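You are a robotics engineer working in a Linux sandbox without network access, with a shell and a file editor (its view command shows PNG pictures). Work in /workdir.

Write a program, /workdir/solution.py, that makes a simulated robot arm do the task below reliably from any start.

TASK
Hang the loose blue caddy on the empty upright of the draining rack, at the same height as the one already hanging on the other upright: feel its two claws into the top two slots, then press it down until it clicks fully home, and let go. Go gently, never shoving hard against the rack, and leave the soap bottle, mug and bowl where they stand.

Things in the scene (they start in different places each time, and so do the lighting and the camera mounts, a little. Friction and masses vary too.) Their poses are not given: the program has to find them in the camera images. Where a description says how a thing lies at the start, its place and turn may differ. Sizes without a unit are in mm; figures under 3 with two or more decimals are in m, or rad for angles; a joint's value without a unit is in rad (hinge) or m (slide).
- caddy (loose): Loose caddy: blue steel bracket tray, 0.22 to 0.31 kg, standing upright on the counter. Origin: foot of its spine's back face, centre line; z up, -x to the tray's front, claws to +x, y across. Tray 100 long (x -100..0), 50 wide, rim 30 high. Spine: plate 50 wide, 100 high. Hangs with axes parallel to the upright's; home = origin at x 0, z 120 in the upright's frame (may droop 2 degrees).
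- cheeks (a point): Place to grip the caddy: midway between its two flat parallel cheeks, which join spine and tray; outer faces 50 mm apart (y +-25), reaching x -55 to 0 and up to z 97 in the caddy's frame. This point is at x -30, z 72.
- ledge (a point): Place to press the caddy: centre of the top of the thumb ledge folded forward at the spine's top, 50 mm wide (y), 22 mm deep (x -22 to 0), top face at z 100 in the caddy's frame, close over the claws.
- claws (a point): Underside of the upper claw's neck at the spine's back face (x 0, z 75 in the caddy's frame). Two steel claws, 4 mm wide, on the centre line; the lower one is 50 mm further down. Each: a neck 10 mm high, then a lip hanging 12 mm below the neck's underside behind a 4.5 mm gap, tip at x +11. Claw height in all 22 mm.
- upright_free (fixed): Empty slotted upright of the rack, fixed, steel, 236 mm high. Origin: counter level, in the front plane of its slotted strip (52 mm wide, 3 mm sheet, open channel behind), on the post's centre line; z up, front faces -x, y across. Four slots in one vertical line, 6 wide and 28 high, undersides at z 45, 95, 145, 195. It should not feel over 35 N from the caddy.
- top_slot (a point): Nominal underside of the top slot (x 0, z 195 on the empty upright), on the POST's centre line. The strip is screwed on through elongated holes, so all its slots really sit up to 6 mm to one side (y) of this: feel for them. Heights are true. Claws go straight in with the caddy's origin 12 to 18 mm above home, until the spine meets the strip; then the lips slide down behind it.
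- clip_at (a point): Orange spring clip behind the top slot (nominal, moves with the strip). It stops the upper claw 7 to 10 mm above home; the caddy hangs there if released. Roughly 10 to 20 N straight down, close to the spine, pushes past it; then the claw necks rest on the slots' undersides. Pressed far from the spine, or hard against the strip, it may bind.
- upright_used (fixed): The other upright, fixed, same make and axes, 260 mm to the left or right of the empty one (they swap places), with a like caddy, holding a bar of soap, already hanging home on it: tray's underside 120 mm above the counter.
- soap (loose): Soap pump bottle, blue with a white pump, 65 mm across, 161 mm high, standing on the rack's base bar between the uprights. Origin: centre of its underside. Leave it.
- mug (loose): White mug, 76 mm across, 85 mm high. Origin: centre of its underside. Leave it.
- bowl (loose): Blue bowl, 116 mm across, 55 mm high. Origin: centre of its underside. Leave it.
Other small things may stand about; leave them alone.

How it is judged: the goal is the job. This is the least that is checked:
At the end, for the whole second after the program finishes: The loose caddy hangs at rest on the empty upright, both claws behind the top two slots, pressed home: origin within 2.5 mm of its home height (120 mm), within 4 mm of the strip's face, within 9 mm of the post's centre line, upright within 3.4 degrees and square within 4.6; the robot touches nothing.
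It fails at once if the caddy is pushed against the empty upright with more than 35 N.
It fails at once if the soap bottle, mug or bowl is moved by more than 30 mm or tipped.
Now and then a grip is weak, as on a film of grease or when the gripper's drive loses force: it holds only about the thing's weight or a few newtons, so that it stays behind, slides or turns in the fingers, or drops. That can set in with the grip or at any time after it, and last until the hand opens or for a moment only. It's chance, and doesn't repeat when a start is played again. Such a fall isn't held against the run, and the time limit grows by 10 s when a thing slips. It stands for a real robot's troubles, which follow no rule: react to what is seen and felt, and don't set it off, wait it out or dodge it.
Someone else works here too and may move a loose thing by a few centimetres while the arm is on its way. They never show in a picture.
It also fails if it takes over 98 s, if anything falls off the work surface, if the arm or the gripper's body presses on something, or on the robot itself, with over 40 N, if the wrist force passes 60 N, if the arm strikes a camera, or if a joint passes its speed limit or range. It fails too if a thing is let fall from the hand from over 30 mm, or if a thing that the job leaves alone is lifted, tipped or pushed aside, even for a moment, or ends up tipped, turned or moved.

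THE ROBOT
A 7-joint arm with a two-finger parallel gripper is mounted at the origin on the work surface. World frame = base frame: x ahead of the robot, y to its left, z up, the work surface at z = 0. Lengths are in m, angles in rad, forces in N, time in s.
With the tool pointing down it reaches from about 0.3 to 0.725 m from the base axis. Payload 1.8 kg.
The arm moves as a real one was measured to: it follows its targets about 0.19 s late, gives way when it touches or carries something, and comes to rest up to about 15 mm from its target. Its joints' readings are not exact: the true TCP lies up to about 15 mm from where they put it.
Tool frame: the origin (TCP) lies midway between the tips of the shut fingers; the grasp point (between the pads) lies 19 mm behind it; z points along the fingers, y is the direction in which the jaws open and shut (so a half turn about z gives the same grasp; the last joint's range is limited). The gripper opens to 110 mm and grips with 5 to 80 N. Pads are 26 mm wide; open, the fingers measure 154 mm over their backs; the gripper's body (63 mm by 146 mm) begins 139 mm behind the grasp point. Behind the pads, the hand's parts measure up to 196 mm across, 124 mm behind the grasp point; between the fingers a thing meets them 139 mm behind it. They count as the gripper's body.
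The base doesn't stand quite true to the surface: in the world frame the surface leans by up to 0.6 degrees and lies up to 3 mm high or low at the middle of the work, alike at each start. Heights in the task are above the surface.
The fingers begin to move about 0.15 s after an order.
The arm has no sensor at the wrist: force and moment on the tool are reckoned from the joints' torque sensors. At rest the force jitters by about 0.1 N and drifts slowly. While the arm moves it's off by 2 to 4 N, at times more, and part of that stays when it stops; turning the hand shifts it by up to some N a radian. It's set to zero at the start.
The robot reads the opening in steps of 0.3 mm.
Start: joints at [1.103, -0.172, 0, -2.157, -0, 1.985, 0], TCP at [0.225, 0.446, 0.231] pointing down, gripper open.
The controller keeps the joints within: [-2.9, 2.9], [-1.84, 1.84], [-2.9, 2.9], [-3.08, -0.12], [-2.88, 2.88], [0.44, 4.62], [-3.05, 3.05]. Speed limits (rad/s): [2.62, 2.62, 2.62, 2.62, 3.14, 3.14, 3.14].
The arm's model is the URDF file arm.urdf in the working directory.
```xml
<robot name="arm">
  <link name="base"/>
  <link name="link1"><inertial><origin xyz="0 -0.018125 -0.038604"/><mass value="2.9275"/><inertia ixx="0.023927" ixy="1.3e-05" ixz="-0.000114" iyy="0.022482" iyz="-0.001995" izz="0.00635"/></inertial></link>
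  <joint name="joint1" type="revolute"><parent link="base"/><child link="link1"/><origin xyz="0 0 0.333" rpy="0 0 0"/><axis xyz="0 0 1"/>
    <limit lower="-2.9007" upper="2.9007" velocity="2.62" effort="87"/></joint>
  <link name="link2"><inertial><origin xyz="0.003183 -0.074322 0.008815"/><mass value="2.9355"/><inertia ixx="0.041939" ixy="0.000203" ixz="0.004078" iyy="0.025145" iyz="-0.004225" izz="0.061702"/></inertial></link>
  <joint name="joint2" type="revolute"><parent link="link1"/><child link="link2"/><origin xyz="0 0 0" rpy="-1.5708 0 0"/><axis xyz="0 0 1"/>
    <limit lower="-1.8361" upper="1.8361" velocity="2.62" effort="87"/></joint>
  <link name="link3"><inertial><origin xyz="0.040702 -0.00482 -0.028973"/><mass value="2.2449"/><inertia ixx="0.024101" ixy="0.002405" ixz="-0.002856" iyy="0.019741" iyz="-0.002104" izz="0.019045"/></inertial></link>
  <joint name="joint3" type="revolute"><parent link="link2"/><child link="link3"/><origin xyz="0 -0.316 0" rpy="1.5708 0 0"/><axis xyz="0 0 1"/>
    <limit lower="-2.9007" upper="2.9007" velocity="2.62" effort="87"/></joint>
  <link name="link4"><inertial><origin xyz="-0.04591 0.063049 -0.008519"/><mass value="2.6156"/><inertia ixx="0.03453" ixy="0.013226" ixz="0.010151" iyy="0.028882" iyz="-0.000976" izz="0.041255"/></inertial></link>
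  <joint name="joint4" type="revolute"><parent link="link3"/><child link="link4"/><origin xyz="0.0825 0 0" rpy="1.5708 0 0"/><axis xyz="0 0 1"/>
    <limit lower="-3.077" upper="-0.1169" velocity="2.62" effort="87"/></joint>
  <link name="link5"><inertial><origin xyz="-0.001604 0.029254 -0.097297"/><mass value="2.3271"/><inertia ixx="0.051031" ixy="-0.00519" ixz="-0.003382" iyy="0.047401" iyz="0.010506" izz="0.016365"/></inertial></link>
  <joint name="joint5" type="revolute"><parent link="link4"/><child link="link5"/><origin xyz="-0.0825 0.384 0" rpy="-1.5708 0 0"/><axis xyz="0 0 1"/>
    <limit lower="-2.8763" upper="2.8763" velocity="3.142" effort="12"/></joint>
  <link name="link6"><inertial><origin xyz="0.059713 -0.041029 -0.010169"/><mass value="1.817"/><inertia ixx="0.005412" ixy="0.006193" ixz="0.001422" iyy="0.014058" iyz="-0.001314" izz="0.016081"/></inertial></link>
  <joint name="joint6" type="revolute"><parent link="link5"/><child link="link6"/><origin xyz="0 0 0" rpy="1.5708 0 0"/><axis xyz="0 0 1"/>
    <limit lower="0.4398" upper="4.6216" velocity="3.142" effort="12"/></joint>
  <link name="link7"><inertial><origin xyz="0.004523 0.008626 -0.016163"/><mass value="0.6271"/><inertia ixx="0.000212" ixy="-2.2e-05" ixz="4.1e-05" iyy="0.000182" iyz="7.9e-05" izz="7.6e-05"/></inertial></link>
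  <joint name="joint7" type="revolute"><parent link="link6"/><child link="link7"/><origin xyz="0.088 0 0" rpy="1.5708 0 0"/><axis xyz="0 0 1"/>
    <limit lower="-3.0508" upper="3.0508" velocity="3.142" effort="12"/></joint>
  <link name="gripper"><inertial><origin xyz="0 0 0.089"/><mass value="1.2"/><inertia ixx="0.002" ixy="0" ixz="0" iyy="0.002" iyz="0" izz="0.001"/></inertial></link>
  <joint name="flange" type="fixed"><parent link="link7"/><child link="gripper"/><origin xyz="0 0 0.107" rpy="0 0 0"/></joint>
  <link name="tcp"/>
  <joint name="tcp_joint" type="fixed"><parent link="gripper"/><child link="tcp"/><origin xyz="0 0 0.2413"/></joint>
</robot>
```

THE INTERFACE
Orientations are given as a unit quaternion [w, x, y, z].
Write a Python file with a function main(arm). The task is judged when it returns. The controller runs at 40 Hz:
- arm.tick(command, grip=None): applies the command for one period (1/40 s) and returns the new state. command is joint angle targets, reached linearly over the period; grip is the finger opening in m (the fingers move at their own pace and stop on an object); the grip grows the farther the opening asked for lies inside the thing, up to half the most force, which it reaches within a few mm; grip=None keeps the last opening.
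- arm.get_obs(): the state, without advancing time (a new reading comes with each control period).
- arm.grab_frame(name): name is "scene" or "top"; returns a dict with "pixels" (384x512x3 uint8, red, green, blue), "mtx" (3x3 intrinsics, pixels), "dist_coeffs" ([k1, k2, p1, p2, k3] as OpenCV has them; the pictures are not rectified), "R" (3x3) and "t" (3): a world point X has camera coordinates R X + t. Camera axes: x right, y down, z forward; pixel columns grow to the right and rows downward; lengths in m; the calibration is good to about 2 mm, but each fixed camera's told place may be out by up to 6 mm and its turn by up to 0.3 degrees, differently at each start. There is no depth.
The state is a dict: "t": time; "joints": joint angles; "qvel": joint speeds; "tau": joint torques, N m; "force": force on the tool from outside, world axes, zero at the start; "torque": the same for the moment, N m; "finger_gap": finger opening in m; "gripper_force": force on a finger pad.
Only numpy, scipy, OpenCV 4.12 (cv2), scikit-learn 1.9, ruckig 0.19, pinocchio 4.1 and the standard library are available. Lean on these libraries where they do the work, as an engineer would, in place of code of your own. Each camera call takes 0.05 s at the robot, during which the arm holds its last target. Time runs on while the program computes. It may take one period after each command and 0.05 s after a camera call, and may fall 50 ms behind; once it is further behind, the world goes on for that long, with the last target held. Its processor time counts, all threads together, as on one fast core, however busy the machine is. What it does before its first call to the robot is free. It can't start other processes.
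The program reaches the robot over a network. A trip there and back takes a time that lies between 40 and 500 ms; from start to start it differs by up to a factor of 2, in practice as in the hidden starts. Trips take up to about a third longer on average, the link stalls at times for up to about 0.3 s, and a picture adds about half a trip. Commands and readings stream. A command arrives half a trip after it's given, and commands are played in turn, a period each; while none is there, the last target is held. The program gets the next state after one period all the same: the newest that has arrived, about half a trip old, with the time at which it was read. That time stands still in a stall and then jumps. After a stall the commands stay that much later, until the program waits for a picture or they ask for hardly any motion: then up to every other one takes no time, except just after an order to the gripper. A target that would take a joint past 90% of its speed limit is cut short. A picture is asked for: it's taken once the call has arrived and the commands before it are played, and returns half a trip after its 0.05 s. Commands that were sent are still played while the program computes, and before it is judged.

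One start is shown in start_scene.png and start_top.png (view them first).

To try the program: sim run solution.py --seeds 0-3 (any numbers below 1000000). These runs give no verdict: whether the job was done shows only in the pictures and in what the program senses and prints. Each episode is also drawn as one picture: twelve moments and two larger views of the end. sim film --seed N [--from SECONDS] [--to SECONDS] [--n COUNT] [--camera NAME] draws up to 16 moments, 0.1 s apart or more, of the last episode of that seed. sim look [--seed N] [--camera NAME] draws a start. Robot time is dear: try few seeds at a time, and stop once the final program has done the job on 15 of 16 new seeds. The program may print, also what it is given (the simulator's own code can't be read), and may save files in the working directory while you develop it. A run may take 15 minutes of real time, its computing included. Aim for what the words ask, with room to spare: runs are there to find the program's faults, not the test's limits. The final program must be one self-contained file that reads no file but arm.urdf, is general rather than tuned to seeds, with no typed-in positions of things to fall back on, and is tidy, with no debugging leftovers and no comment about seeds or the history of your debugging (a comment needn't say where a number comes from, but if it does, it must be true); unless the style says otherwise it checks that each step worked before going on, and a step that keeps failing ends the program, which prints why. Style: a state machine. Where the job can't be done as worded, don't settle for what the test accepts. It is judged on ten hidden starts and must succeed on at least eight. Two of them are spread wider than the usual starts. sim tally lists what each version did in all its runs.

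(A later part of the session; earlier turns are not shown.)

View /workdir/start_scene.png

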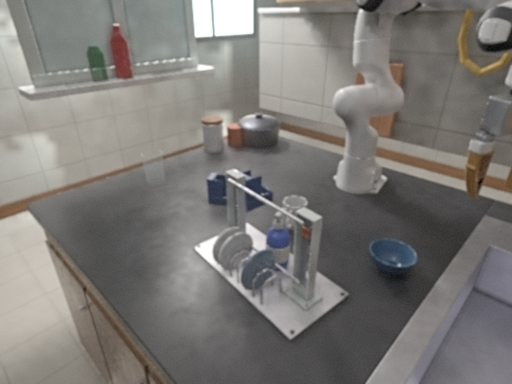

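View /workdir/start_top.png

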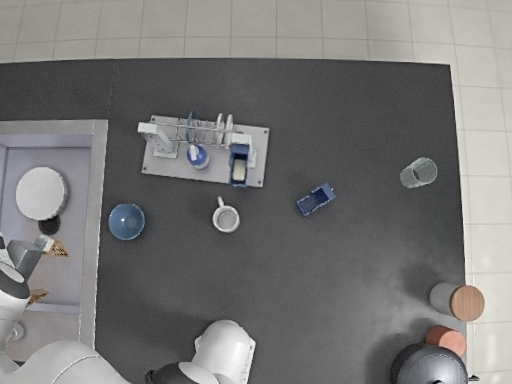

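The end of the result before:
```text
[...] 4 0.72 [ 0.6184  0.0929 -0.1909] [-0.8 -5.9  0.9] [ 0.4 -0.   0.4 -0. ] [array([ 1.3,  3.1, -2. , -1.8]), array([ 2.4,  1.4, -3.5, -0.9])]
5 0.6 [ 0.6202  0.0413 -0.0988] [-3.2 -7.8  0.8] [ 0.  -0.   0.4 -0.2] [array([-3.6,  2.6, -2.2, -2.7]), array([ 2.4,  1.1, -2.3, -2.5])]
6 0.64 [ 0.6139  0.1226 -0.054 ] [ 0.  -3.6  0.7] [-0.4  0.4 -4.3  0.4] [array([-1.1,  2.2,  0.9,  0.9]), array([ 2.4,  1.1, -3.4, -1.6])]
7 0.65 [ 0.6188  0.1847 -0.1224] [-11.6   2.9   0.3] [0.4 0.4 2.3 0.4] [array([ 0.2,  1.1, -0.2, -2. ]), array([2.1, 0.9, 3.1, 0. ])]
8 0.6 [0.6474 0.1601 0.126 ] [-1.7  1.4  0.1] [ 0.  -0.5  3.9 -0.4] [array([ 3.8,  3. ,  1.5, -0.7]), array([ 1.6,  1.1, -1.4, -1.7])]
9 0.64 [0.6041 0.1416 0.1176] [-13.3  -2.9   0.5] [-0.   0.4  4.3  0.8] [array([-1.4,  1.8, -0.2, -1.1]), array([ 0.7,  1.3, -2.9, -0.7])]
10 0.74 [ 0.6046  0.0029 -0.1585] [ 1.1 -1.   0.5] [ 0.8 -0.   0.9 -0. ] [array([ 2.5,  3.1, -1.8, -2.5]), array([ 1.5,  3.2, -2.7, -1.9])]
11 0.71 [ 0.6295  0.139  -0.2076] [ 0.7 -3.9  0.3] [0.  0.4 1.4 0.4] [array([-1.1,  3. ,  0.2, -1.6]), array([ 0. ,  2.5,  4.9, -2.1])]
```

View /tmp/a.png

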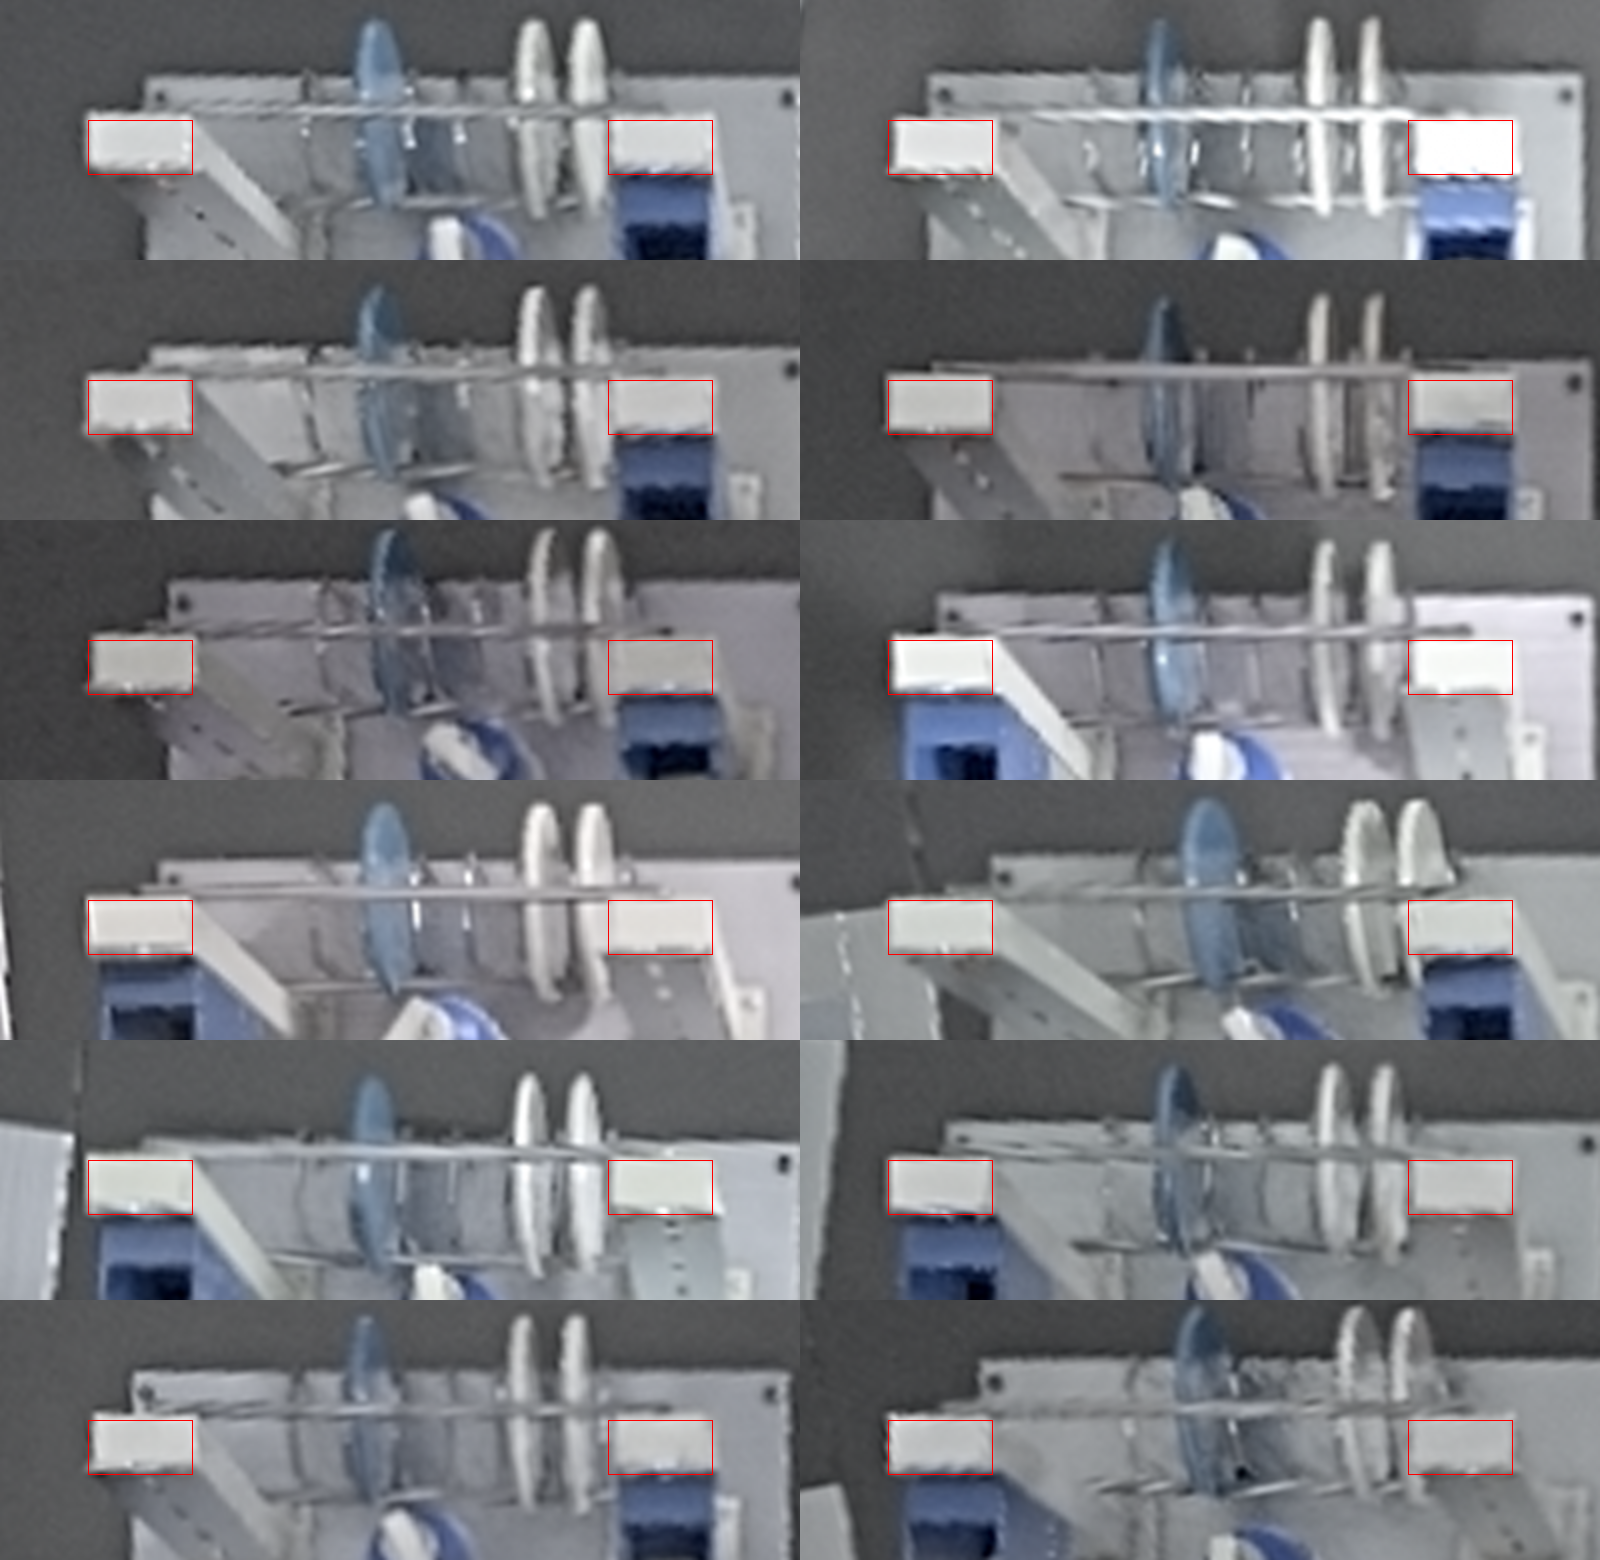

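```bash
cd /workdir/dev; cat > v3.py <<'E'
from v2 import *
import itertools
def box(x,y,z): return np.array(list(itertools.product(x,y,z)))/1000.
CAD=np.array([box((-100,0),(-25,25),(0,30)),box((-55,0),(22,25),(0,97)),box((-55,0),(-25,-22),(0,97)),box((-3,0),(-25,25),(0,100)),box((-22,0),(-25,25),(97,100))])
def blue(img):
    r,g,b=img[...,0],img[...,1],img[...,2]
    return (b-(r+g)/2)/(b+40)
def sdf(c,B,uv):
    out=None
    for q in c.proj(B):
        h=q[cv2.convexHull(q.astype(np.float32),returnPoints=False)[:,0]];e=np.roll(h,-1,0)-h;n=np.c_[e[:,1],-e[:,0]];n/=np.linalg.norm(n,axis=1,keepdims=True)+1e-9
        d=(n@uv.T-(n*h).sum(1)[:,None]).max(0);out=d if out is None else np.minimum(out,d)
    return out
if __name__=='__main__':
  ps=np.load('/tmp/ps.npy');out=[]
  for i in range(12):
    t,s=load(i);b=blue(t.img);n,lab,st,cen=cv2.connectedComponentsWithStats((b>.13).astype(np.uint8))
    k=max([k for k in range(1,n) if st[k,4]>200],key=lambda k:cen[k][0]);P=t.hit([cen[k]],.045)[0]
    u=cen[k].astype(int);yy,xx=np.mgrid[u[1]-28:u[1]+28,u[0]-28:u[0]+28];uv=np.c_[xx.ravel(),yy.ravel()];m=np.clip((b[yy,xx].ravel()-.06)/.14,0,1)
    f=lambda p:np.clip(.5-sdf(t,CAD@rz(p[2]).T+[p[0],p[1],0],uv)/1.5,0,1)-m
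    t0=time.time();R=[least_squares(f,[*(P+rz(a)@[.045,0,0])[:2],a],x_scale=[.003,.003,.05],max_nfev=12) for a in np.arange(8)*np.pi/4]
    R.sort(key=lambda r:r.cost);p=R[0].x;print(i,p,[(round(r.cost),round(r.x[2]%6.283,2)) for r in R[:5]],time.time()-t0)
    col=[]
    for c in (t,s):
        im,o=crop(c,P,30,5);bb=cv2.resize(blue(c.img)[o[1]:o[1]+60,o[0]:o[0]+60],(300,300),interpolation=cv2.INTER_NEAREST);bb=cv2.cvtColor((bb*500+30).clip(0,255).astype(np.uint8),cv2.COLOR_GRAY2BGR)
        for q in c.proj(CAD@rz(p[2]).T+[p[0],p[1],0]): cv2.polylines(im,[cv2.convexHull(((q-o+.5)*5).astype(np.int32))],True,(0,0,255))
        col+=[im,bb]
    out.append(np.hstack(col[:3]+col[3:]))
  cv2.imwrite('/tmp/a.png',cv2.resize(np.vstack([np.hstack(out[2*k:2*k+2]) for k in range(6)]),None,fx=.8,fy=.8))
E
python v3.py
```

View /tmp/a.png

```text
0 [ 0.4826 -0.359   4.802 ] [(20, np.float64(4.8)), (52, np.float64(5.03)), (68, np.float64(1.75)), (80, np.float64(1.97)), (92, np.float64(4.34))] 0.44020891189575195
1 [ 0.4399 -0.2799  2.5442] [(25, np.float64(2.54)), (36, np.float64(2.7)), (44, np.float64(5.72)), (60, np.float64(5.99)), (117, np.float64(1.92))] 0.4713869094848633
2 [ 0.5596 -0.3468  5.8065] [(13, np.float64(5.81)), (13, np.float64(5.86)), (51, np.float64(2.6)), (56, np.float64(2.7)), (122, np.float64(5.21))] 0.4258432388305664
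3 [ 0.4278 -0.3801  5.4932] [(13, np.float64(5.49)), (49, np.float64(2.28)), (68, np.float64(5.15)), (72, np.float64(5.83)), (85, np.float64(1.98))] 0.4247143268585205
4 [ 0.3777 -0.3855  3.0971] [(15, np.float64(3.1)), (58, np.float64(0.12)), (65, np.float64(2.71)), (74, np.float64(0.67)), (83, np.float64(3.59))] 0.4137074947357178
5 [ 0.4518 -0.4788  4.8228] [(26, np.float64(4.82)), (60, np.float64(5.1)), (82, np.float64(1.79)), (89, np.float64(4.45)), (102, np.float64(2.01))] 0.42786216735839844
6 [ 0.4291 -0.2806  2.5811] [(18, np.float64(2.58)), (36, np.float64(2.79)), (67, np.float64(5.71)), (77, np.float64(6.07)), (115, np.float64(1.86))] 0.44033241271972656
7 [ 0.52   -0.3731  5.0461] [(14, np.float64(5.05)), (15, np.float64(5.08)), (69, np.float64(1.98)), (69, np.float64(2.07)), (143, np.float64(4.32))] 0.41852545738220215
8 [ 0.4215 -0.4404  4.8865] [(14, np.float64(4.89)), (39, np.float64(1.8)), (48, np.float64(5.14)), (51, np.float64(1.97)), (103, np.float64(4.33))] 0.42326927185058594
9 [ 0.4618 -0.4139  3.8308] [(24, np.float64(3.83)), (64, np.float64(3.45)), (73, np.float64(1.31)), (74, np.float64(0.88)), (84, np.float64(4.29))] 0.41390466690063477
10 [ 0.3653 -0.2826  1.1032] [(15, np.float64(1.1)), (17, np.float64(1.19)), (40, np.float64(4.04)), (58, np.float64(4.33)), (86, np.float64(3.43))] 0.42584824562072754
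11 [ 0.4919 -0.3645  0.6739] [(20, np.float64(0.67)), (40, np.float64(0.43)), (69, np.float64(3.23)), (70, np.float64(3.76)), (84, np.float64(1.19))] 0.4300553798675537
```

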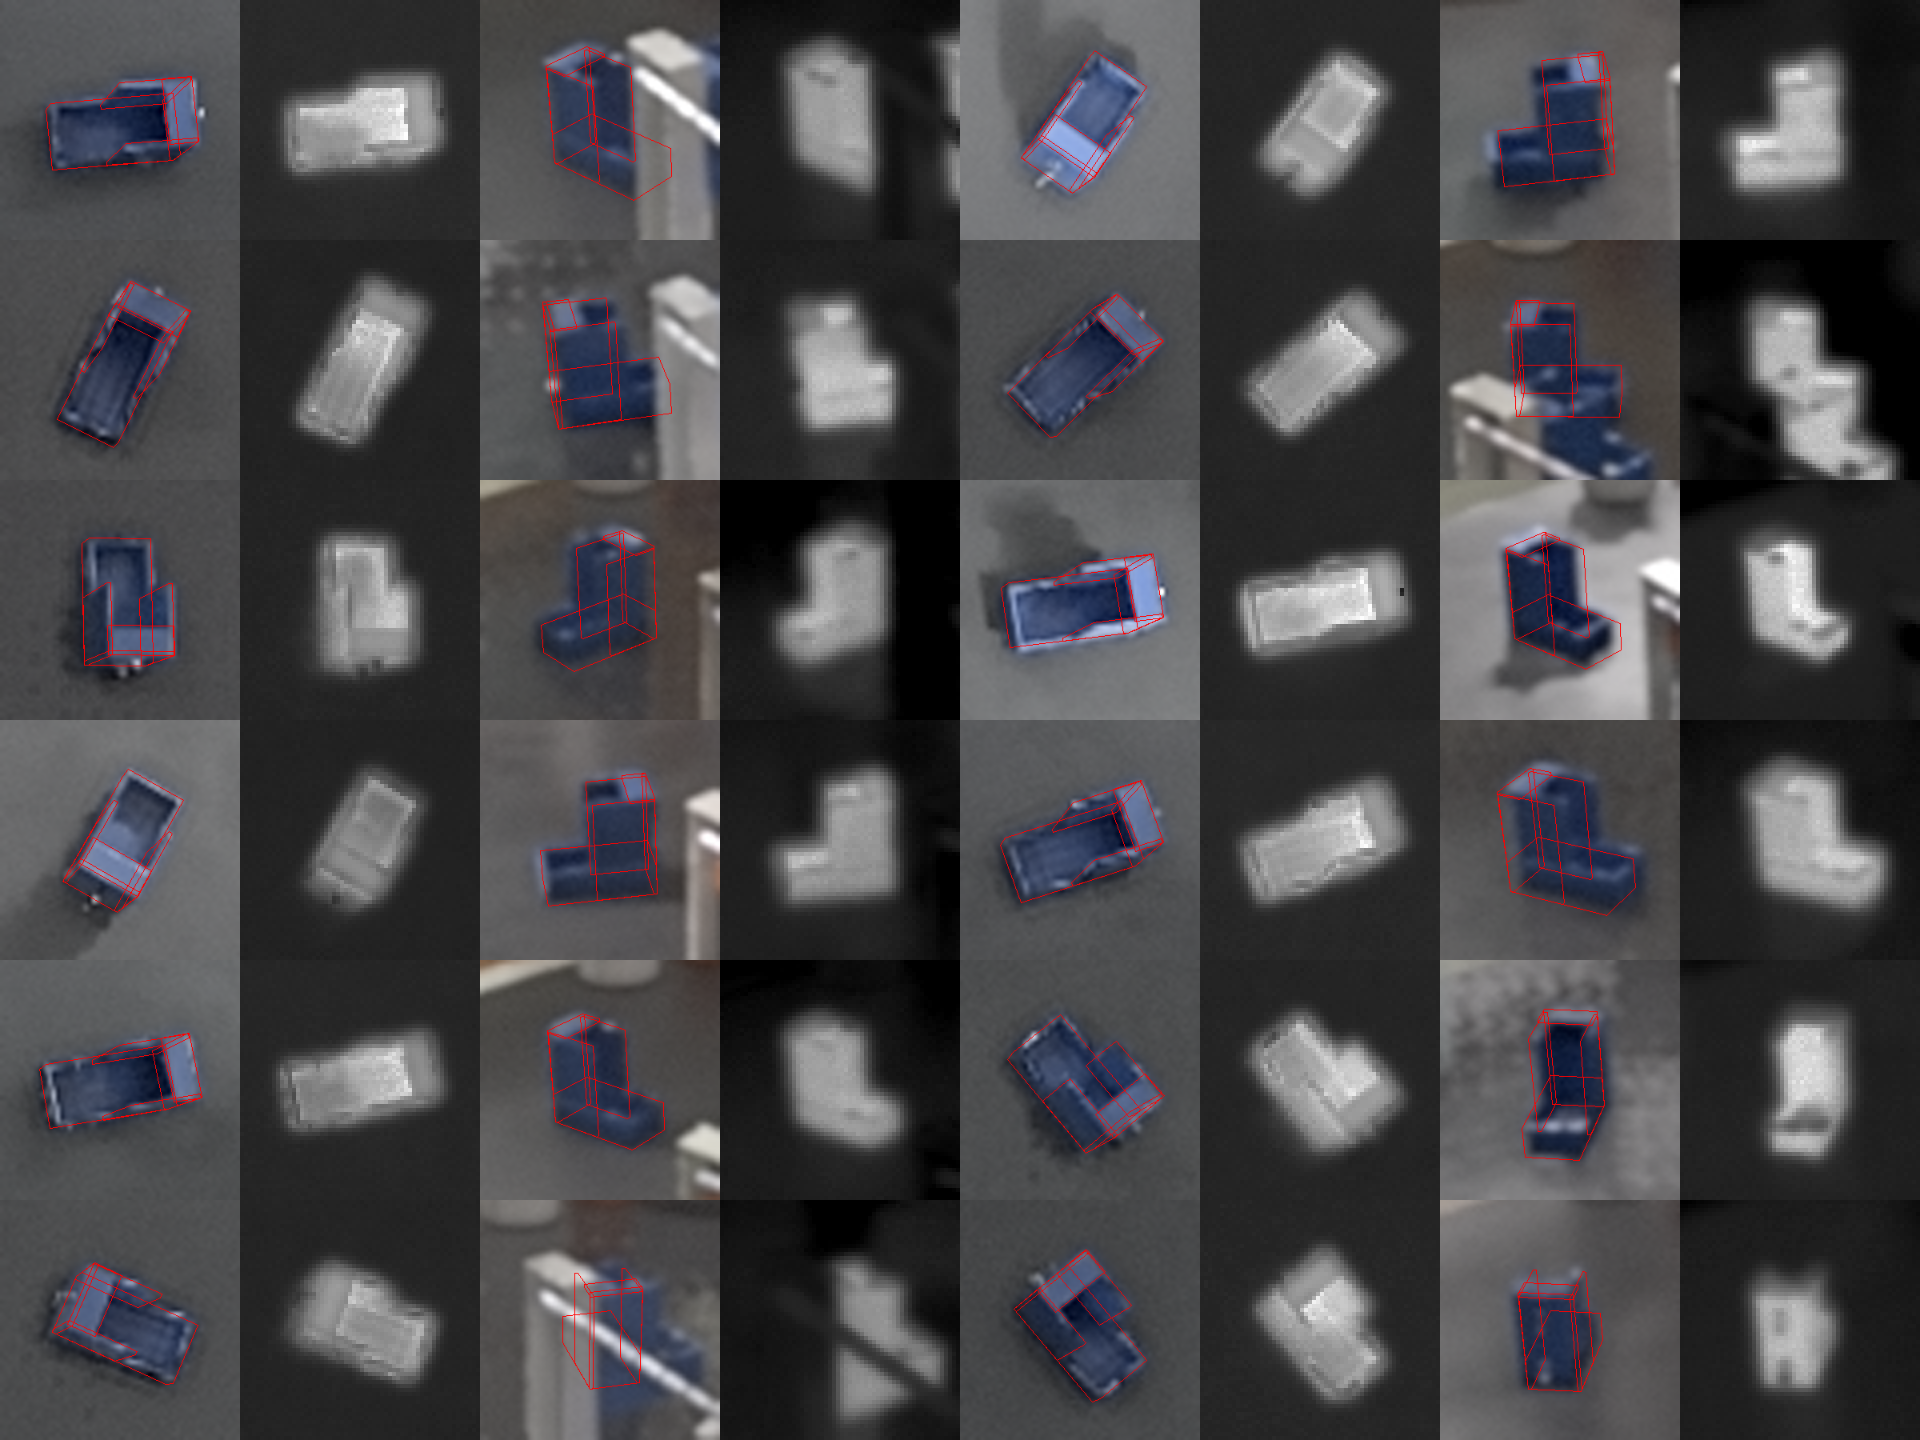

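```bash
cd /workdir/dev; cat > armlib.py <<'E'
import pinocchio as pin
from scipy.spatial.transform import Rotation as Rot
M=pin.buildModelFromUrdf('arm.urdf');D=M.createData();F=M.getFrameId('tcp')
def fk(q):
    pin.framesForwardKinematics(M,D,np.array(q));T=D.oMf[F];return T.translation.copy(),T.rotation.copy()
def ik(p,R,q):
    q=np.array(q)
    for _ in range(30):
        p0,R0=fk(q);e=np.r_[p-p0,pin.log3(R@R0.T)]
        if np.abs(e).max()<1e-6:break
        J=pin.computeFrameJacobian(M,D,q,F,pin.LOCAL_WORLD_ALIGNED);J[:,2]=0
        q+=np.clip(J.T@np.linalg.solve(J@J.T+1e-6*np.eye(6),e),-.3,.3)
    return q
def down(a): return rz(a)@np.diag([1,-1,-1.])
class A:
    def __init__(s,arm):
        s.arm=arm;s.s=arm.get_obs();s.q=np.array(s.s['joints']);s.p,R=fk(s.q);s.a=np.arctan2(R[1,0],R[0,0]);s.b=np.zeros(7);s.log=[];s.pics={};s.tag='';s.g=None;s.tilt=0
    def tick(s):
        s.q=ik(s.p,down(s.a)@Rot.from_rotvec([0,s.tilt,0]).as_matrix(),s.q);s.s=s.arm.tick(s.q+s.b,s.g);s.log.append(dict(s.s,cmd=s.q+s.b,des=s.q.copy(),tag=s.tag))
    def wait(s,T):
        for _ in range(int(T*40)):s.tick()
    def move(s,p,a,T):
        p0,a0=s.p.copy(),s.a;n=int(T*40)
        for i in range(1,n+1):
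            u=i/n;u=u**3*(10-15*u+6*u*u);s.p=p0+u*(p-p0);s.a=a0+u*(a-a0);s.tick()
    def settle(s,n=3):
        for _ in range(n):
            s.wait(.6);e=s.q-s.s['joints'];print(s.tag,'err',np.round((fk(s.s['joints'])[0]-s.p)*1e3,1),np.round(e*1e3,1),np.round(s.s['force'],1))
            for i in range(8):s.b+=e/8;s.tick()
        s.wait(.4)
    def pic(s,n): s.pics[n]=dict(top=[s.arm.grab_frame('top')],scene=[s.arm.grab_frame('scene')],q=s.s['joints'],gap=s.s['finger_gap'])
E
cat > e1.txt <<'E'
def main(arm):
    a=A(arm);a.pic('start');t=Cam(a.pics['start']['top'])
    P,N,I=rect(-.1,.1,-.2,.2,.005,.006);rk=fit(t,np.array(coarse(t)[1:]),P,N)
    b=blue(t.img);n,lab,st,cen=cv2.connectedComponentsWithStats((b>.13).astype(np.uint8))
    k=max([k for k in range(1,n) if st[k,4]>200],key=lambda k:cen[k][0]);P=t.hit([cen[k]],.045)[0]
    u=cen[k].astype(int);yy,xx=np.mgrid[u[1]-28:u[1]+28,u[0]-28:u[0]+28];uv=np.c_[xx.ravel(),yy.ravel()];m=np.clip((b[yy,xx].ravel()-.06)/.14,0,1)
    f=lambda p:np.clip(.5-sdf(t,CAD@rz(p[2]).T+[p[0],p[1],0],uv)/1.5,0,1)-m
    c=min([least_squares(f,[*(P+rz(a_)@[.045,0,0])[:2],a_],x_scale=[.003,.003,.05],max_nfev=12) for a_ in np.arange(8)*np.pi/4],key=lambda r:r.cost).x
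    side=1 if samp(b,t.proj(rz(rk[2])@[[-.037],[.13],[.22]]*1+np.array([[rk[0]],[rk[1]],[0]])).T if 0 else t.proj((rz(rk[2])@[-.037,.13,.22]+[rk[0],rk[1],0])[None]))[0]<.1 else -1
    g=np.r_[c[:2],0]+rz(c[2])@[-.03,0,.053];yaw=(c[2]+.7+np.pi)%(2*np.pi)-np.pi-.7
    print(rk,c,side,yaw)
    up=np.r_[rk[:2],0]+rz(rk[2])@[-.0255,.13*side,0];Rr=rz(rk[2])
    try:
        a.tag='up';a.move(np.array([.35,.3,.33]),.7,1.5);a.move(np.array([.42,-.1,.33]),yaw*.6,2.5)
        a.tag='hover';a.move(g+[0,0,.09],yaw,2);a.settle();a.pic('hover')
        a.tag='down';a.move(g,yaw,1.5);a.settle();a.pic('down')
        a.tag='grip';a.g=.04;a.wait(1.5);print(a.s['finger_gap'],a.s['gripper_force'],a.s['force']);a.pic('grip')
        a.tag='lift';a.move(g+[0,0,.13],yaw,1.5);a.settle(1);a.pic('lift')
        a.tag='carry';a.move(up+Rr@[-.12,0,.25],rk[2],4);a.settle(1);a.pic('far')
        a.tag='front';a.move(up+Rr@[-.07,0,.188],rk[2],1.5);a.settle();a.pic('front')
        a.tag='free'
        for d in ([0,1,0],[0,-1,0],[0,0,1],[0,0,-1],[-1,0,0],[1,0,0]):
            for i in range(80): a.p=a.p+Rr@d*.006/40;a.tick()
        a.wait(.5);a.tag='touch';f0=np.array(a.s['force'])
        for i in range(400):
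            a.p=a.p+Rr@[.008/40,0,0];a.tick()
            if (Rr.T@(a.s['force']-f0))[0]<-8:break
        a.wait(.5);a.pic('touch');a.tag='slide'
        for d,n in ((1,80),(-1,160)):
            for i in range(n):
                a.p=a.p+Rr@[0,d*.006/40,0];a.tick()
                if np.linalg.norm(a.s['force']-f0)>20:break
        a.pic('end')
    finally:
        pickle.dump(dict(log=a.log,pics=a.pics,rk=rk,c=c,up=up),open('data/e1_%d.pkl'%(rk[0]*1e4),'wb'))
E
cat > mk.py <<'E'
import sys,re
o=''
for f in ['v0.py','v1.py','v2.py','v3.py','armlib.py',sys.argv[1]]:
    o+=re.sub(r'from v\d import \*','',open('/workdir/dev/'+f).read().split("if __name__")[0])+'\n'
open('/workdir/dev/exp.py','w').write(o)
E
python mk.py e1.txt; cd ..; time sim run dev/exp.py --seeds 0; ls data
```

```text
seed 0: ran (56.81 s, 0.94 s of it while the program computed)
  peaks (forces smoothed over 0.04 s; joint_speed as a share of its limit): {'wrist_N': 23.59, 'joint_speed': 0.29}
  printed:
    [ 0.6408  0.0322 -0.2194] [ 0.4826 -0.3589  4.8032] 1 -1.480006199242571
    hover err [-8.   4.2 -2.5] [-12.5  10.2  13.9  17.5  -0.    6.5  13. ] [ 1.9 -6.3 -1.9]
    hover err [-1.7  1.2  1.2] [-6.7  5.1  6.4  3.1 -0.   4.4 -0.2] [-0.5 -7.2  0.1]
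    hover err [-0.1 -0.  -0.2] [ 0.1 -0.5  0.  -0.1  0.  -0.1 -0.3] [-1.4 -7.6  0.3]
    down err [ 4.6 -3.1  0.3] [  0.1 -15.1  -0.2 -24.   -0.   10.6  -0.3] [ 1.4 -6.6 -1.7]
    down err [ 2.5 -1.7 -3.3] [  0.1 -15.1  -0.2 -13.2  -0.    0.4  -0.3] [ 1.7 -7.4 -0.5]
    down err [ 1.4 -0.9 -1.7] [ 0.1 -7.7 -0.2 -6.7 -0.  -0.2 -0.3] [ 1.1 -7.2 -0.7]
    0.048199 39.94304129860964 [-0.3099 -7.5604 -1.7851]
    lift err [ 0.5 -0.1 -7.8] [  0.7  12.9  -1.   43.    0.1 -52.6  -0.3] [ 0.  -8.4 -3.5]
    carry err [-3.2 -5.5  2.3] [ 31.4  20.6 -32.2  20.   15.1  -3.9 -27.1] [ 3.  -3.9 -5.2]
    front err [-7.3 -1.1  1.2] [-17.8  -3.8  13.1 -14.2   5.2  37.2  -4.6] [ 2.9 -3.4 -4.5]
    front err [ 2.3 -2.   2.1] [ -9.4  -6.   13.1 -14.2   0.5  10.9   1.8] [ 0.6 -2.8 -3.7]
    front err [1.9 0.5 0.5] [-5.5 -6.2  5.8 -9.9 -0.6  4.4  1.8] [ 2.7 -2.3 -3.5]
seed 0 drawn, picture: /workdir/pics/film_13_0.png
1 run
e1_6407.pkl
s0.pkl
s1.pkl
s10.pkl
s11.pkl
s2.pkl
s3.pkl
s4.pkl
s5.pkl
s6.pkl
s7.pkl
s8.pkl
s9.pkl

real	1m2.892s
user	0m0.047s
sys	0m0.004s
```

View /workdir/pics/film_13_0.png

```bash
cd /workdir; cat > dev/plot.py <<'E'
import numpy as np,cv2
COL=[(0,0,220),(0,150,0),(220,0,0),(0,150,200),(200,0,200),(150,150,0),(0,0,0)]
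def plot(t,panels,path,tags=None,W=1800,H=230):
    out=[]
    for name,Y in panels:
        Y=np.array(Y,float).reshape(len(t),-1);im=np.full((H,W,3),255,np.uint8);lo,hi=np.nanmin(Y),np.nanmax(Y);hi+=1e-9
        X=(60+(t-t[0])/(t[-1]-t[0])*(W-70));f=lambda y:H-15-(y-lo)/(hi-lo)*(H-30)
        st=10**np.floor(np.log10((hi-lo)/4));st*=[k for k in(1,2,5,10) if (hi-lo)/(st*k)<10][0]
        for v in np.arange(np.ceil(lo/st)*st,hi,st): cv2.line(im,(60,int(f(v))),(W,int(f(v))),(225,)*3);cv2.putText(im,'%g'%round(v,5),(2,int(f(v))+4),0,.4,(0,0,0))
        for v in np.arange(np.ceil(t[0]),t[-1],1 if t[-1]-t[0]<45 else 2): x=int(np.interp(v,t,X));cv2.line(im,(x,0),(x,H),(235,)*3);cv2.putText(im,'%d'%v,(x,H-2),0,.35,(0,0,0))
        for k in range(Y.shape[1]): cv2.polylines(im,[np.c_[X,f(Y[:,k])].astype(np.int32)],False,COL[k%7],1,cv2.LINE_AA)
        if tags is not None:
            for i in range(1,len(t)):
                if tags[i]!=tags[i-1]: cv2.line(im,(int(X[i]),0),(int(X[i]),H),(130,)*3);cv2.putText(im,tags[i],(int(X[i])+2,26),0,.4,(90,90,90))
        cv2.putText(im,name,(65,12),0,.5,(0,0,0));out.append(im)
    cv2.imwrite(path,np.vstack(out))
E
python dev/mk.py e1.txt; cat > dev/a1.py <<'E'
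from exp import *
from plot import *
d=pickle.load(open('data/e1_6407.pkl','rb'));L=d['log'];G=lambda k:np.array([l[k] for l in L]);t=G('t');tag=G('tag');Rr=rz(d['rk'][2])
P=lambda k:(np.array([fk(q)[0] for q in G(k)])-d['up'])@Rr*1e3
p,pd=P('joints'),P('des')
plot(t,[('qerr',(G('cmd')-G('joints')).clip(-.06,.06)*1e3),('F',G('force')@Rr),('M',G('torque')@Rr),('gap',G('finger_gap')*1e3),('tau',G('tau'))],'/tmp/a.png',tag)
m=t>t[tag=='free'][0]-1
plot(t[m],[('x',np.c_[p[m,0],pd[m,0]]),('y',np.c_[p[m,1],pd[m,1]]),('z',np.c_[p[m,2],pd[m,2]]),('F',G('force')[m]@Rr),('M',G('torque')[m]@Rr),('qerr',(G('cmd')-G('joints'))[m]*1e3),('rot',[np.degrees(pin.log3(fk(a)[1]@fk(b)[1].T))@Rr for a,b in zip(G('joints')[m],G('des')[m])])],'/tmp/b.png',tag[m])
rows=[]
for c in('top','scene'):
  rows.append(np.hstack([crop(Cam(d['pics'][n][c]),fk(d['pics'][n]['q'])[0],55,3)[0] for n in('hover','down','lift','far','front','touch')]))
cv2.imwrite('/tmp/c.png',np.vstack(rows))
E
PYTHONPATH=dev python dev/a1.py
```

View /tmp/a.png

View /tmp/b.png

View /tmp/c.png

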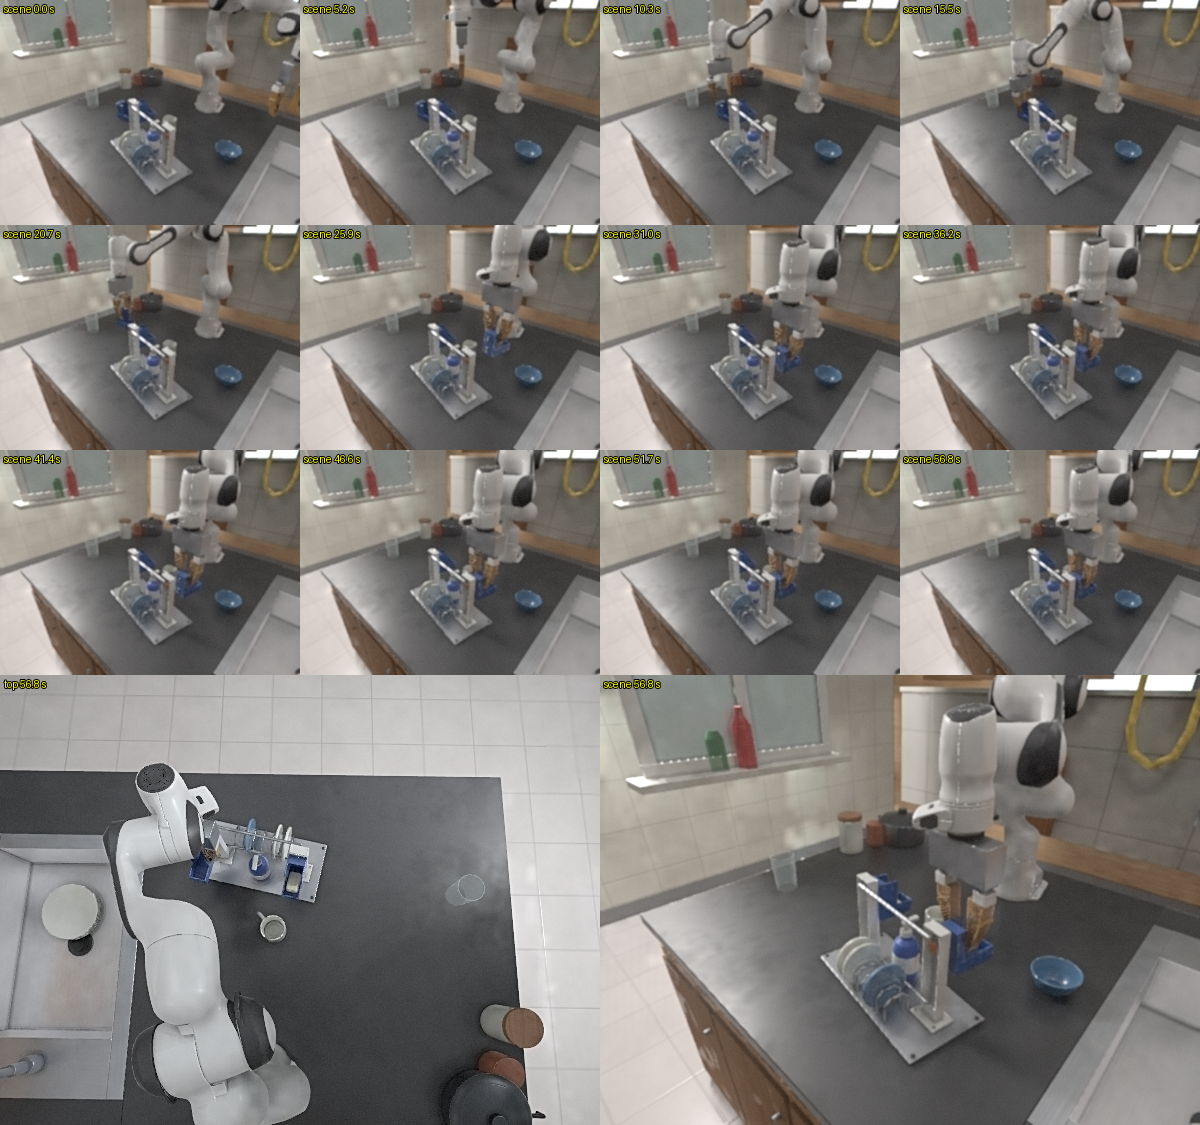

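```text
Traceback (most recent call last):
  File "/workdir/dev/a1.py", line 1, in <module>
    from exp import *
  File "/workdir/dev/exp.py", line 1, in <module>
    import pickle,numpy as np,cv2
ModuleNotFoundError: No module named 'cv2'
```

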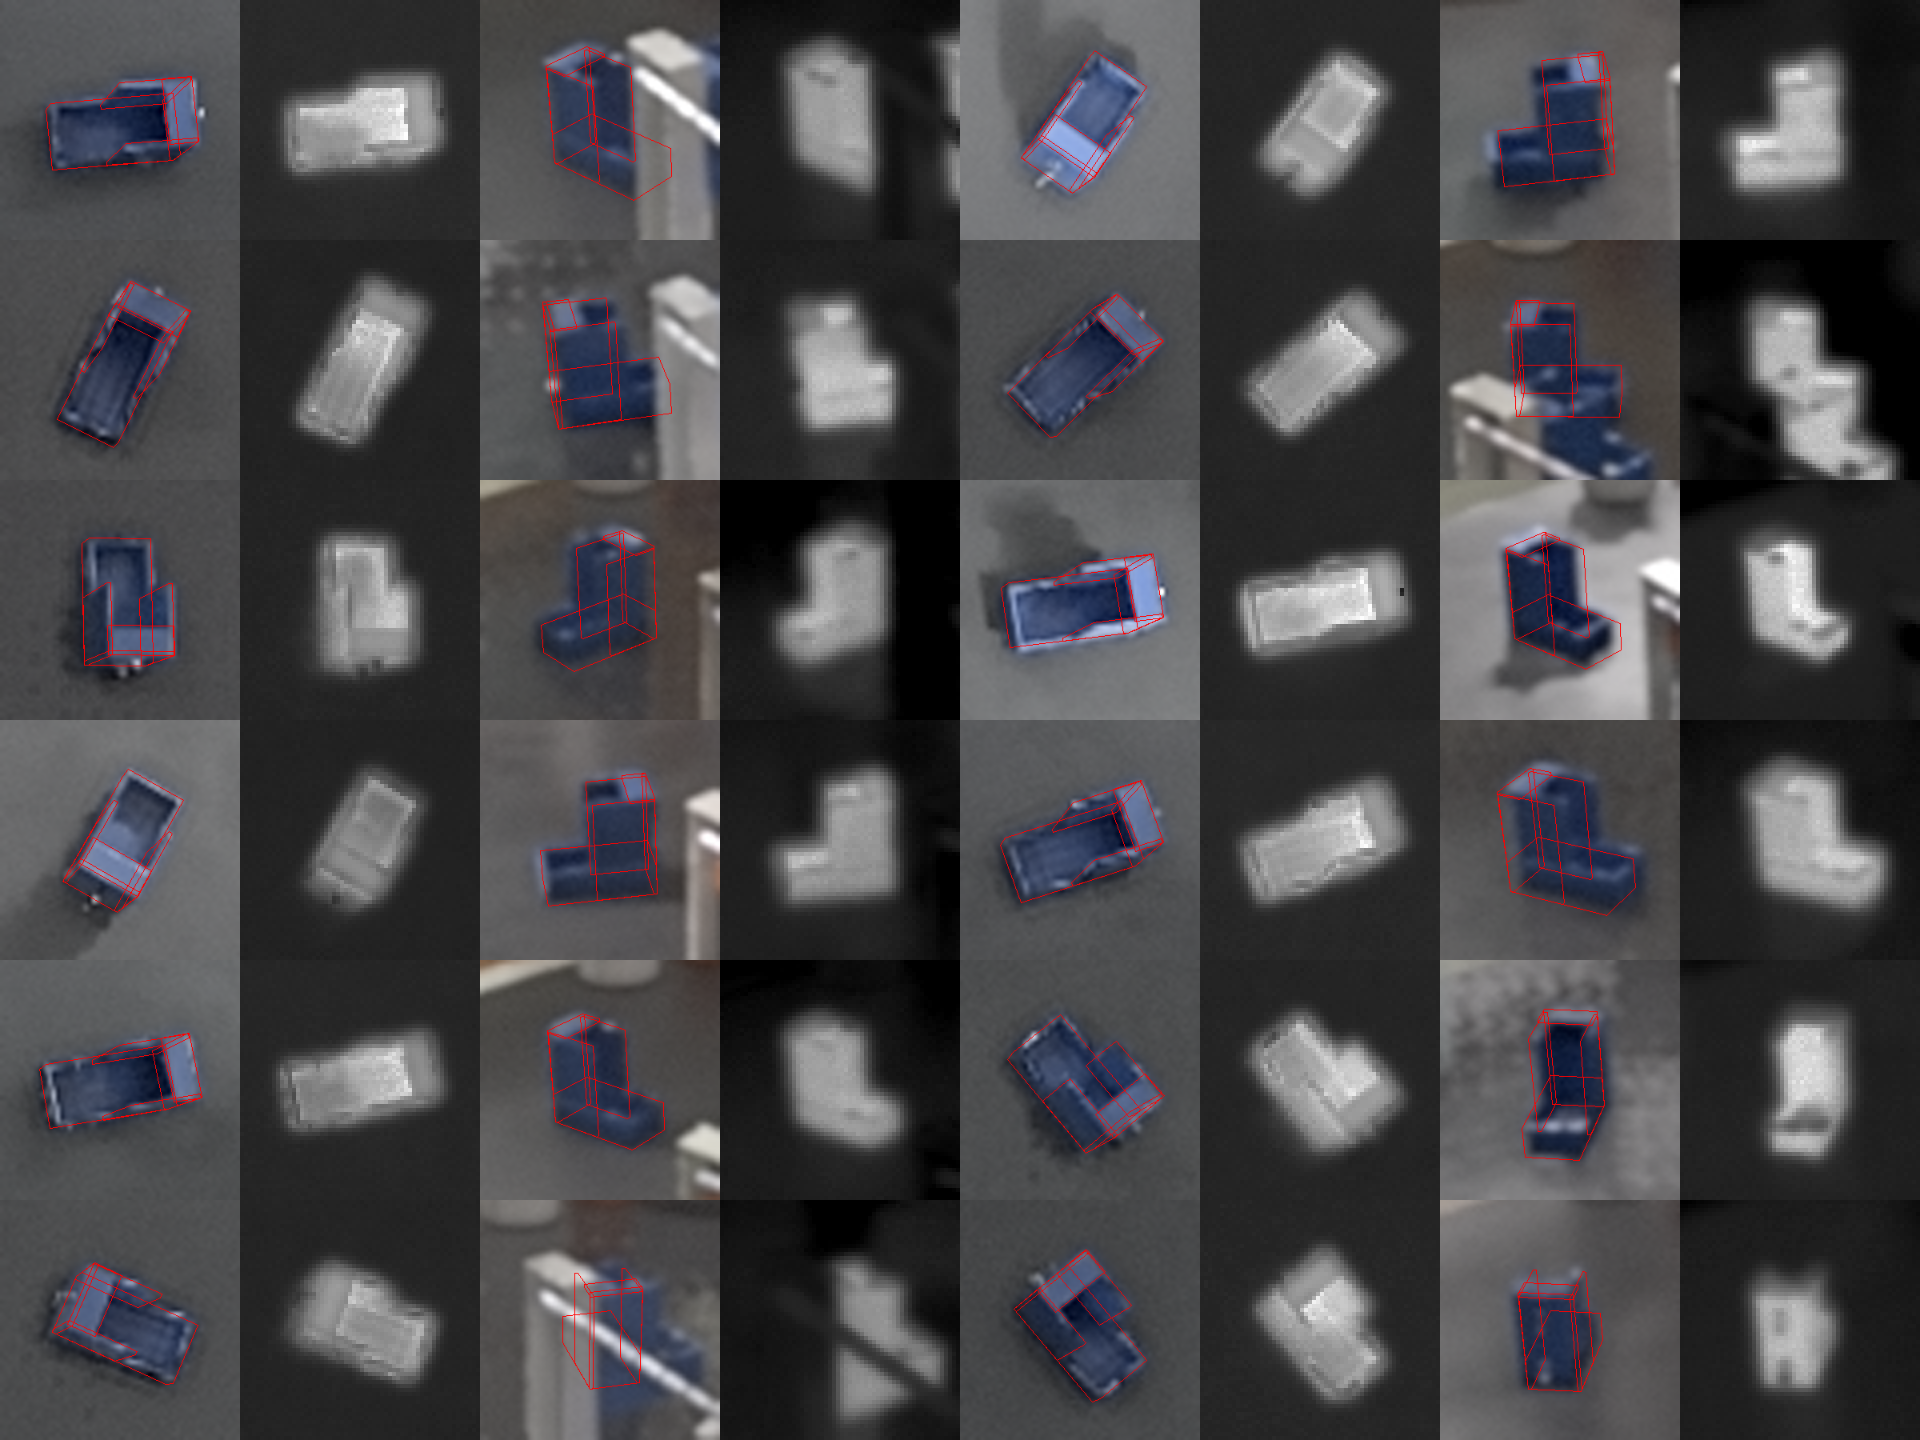

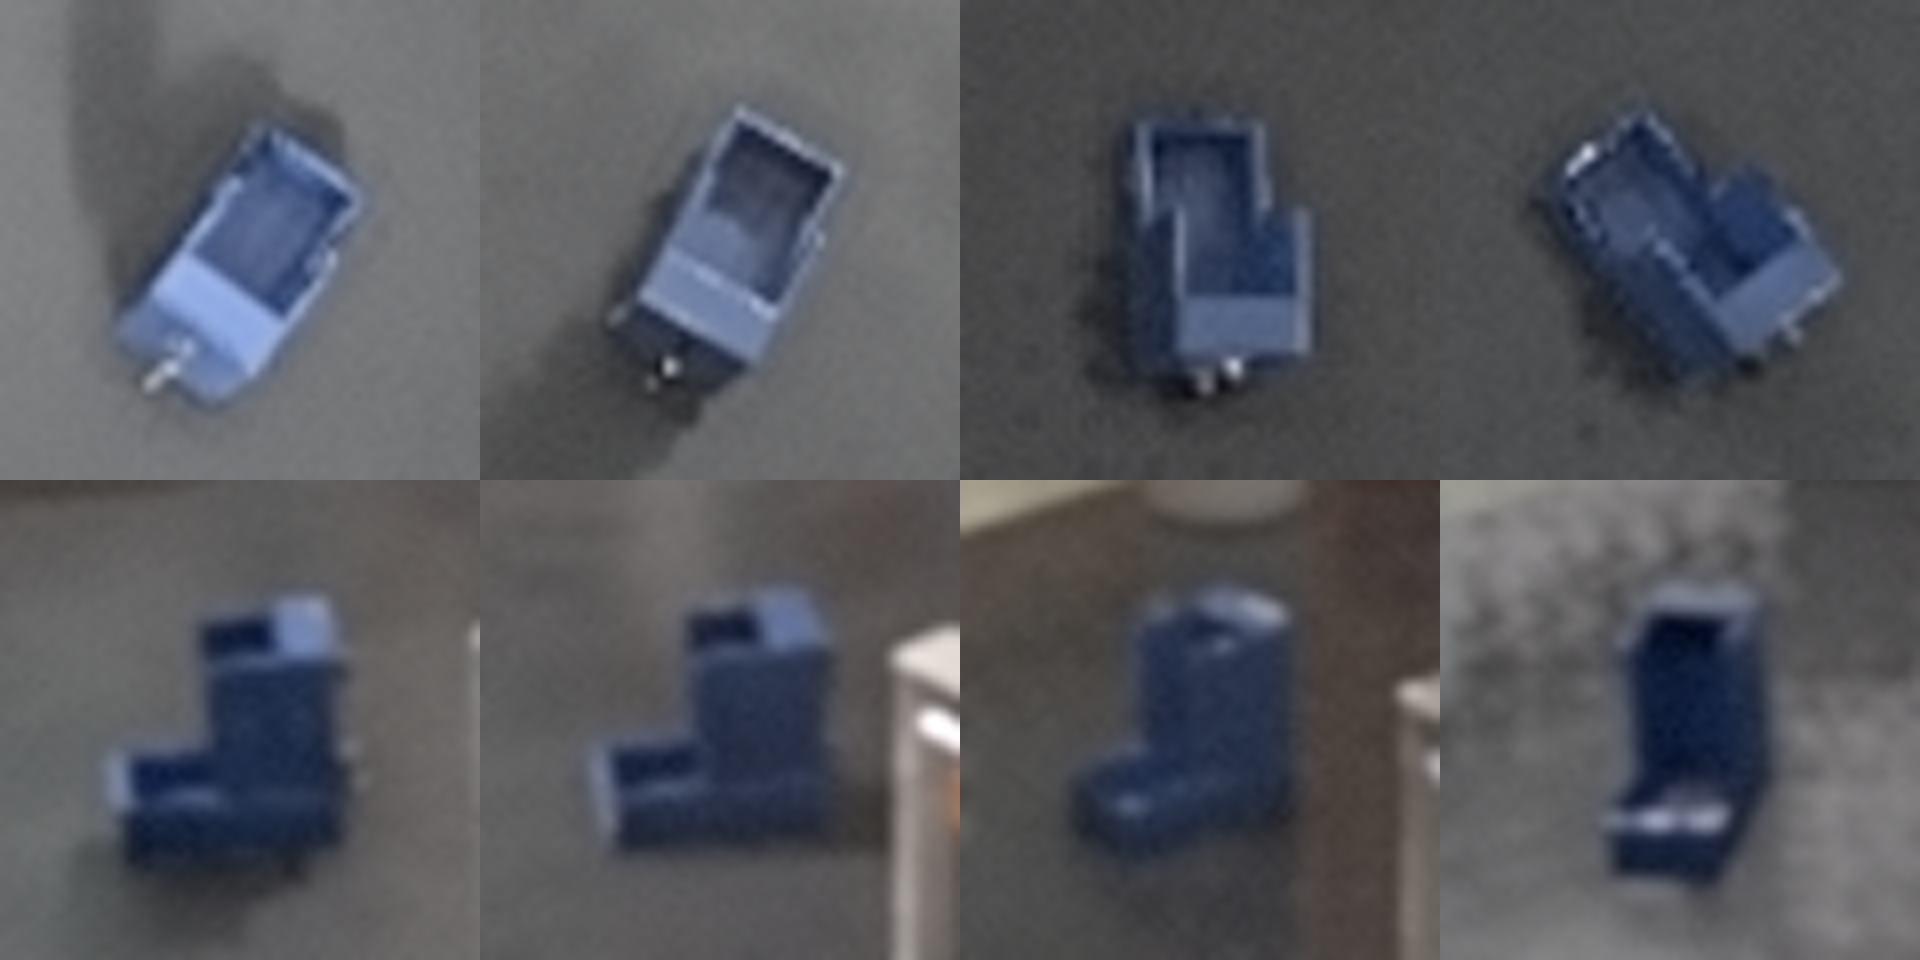

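```text
The path /tmp/c.png does not exist. Please provide a valid path.
```

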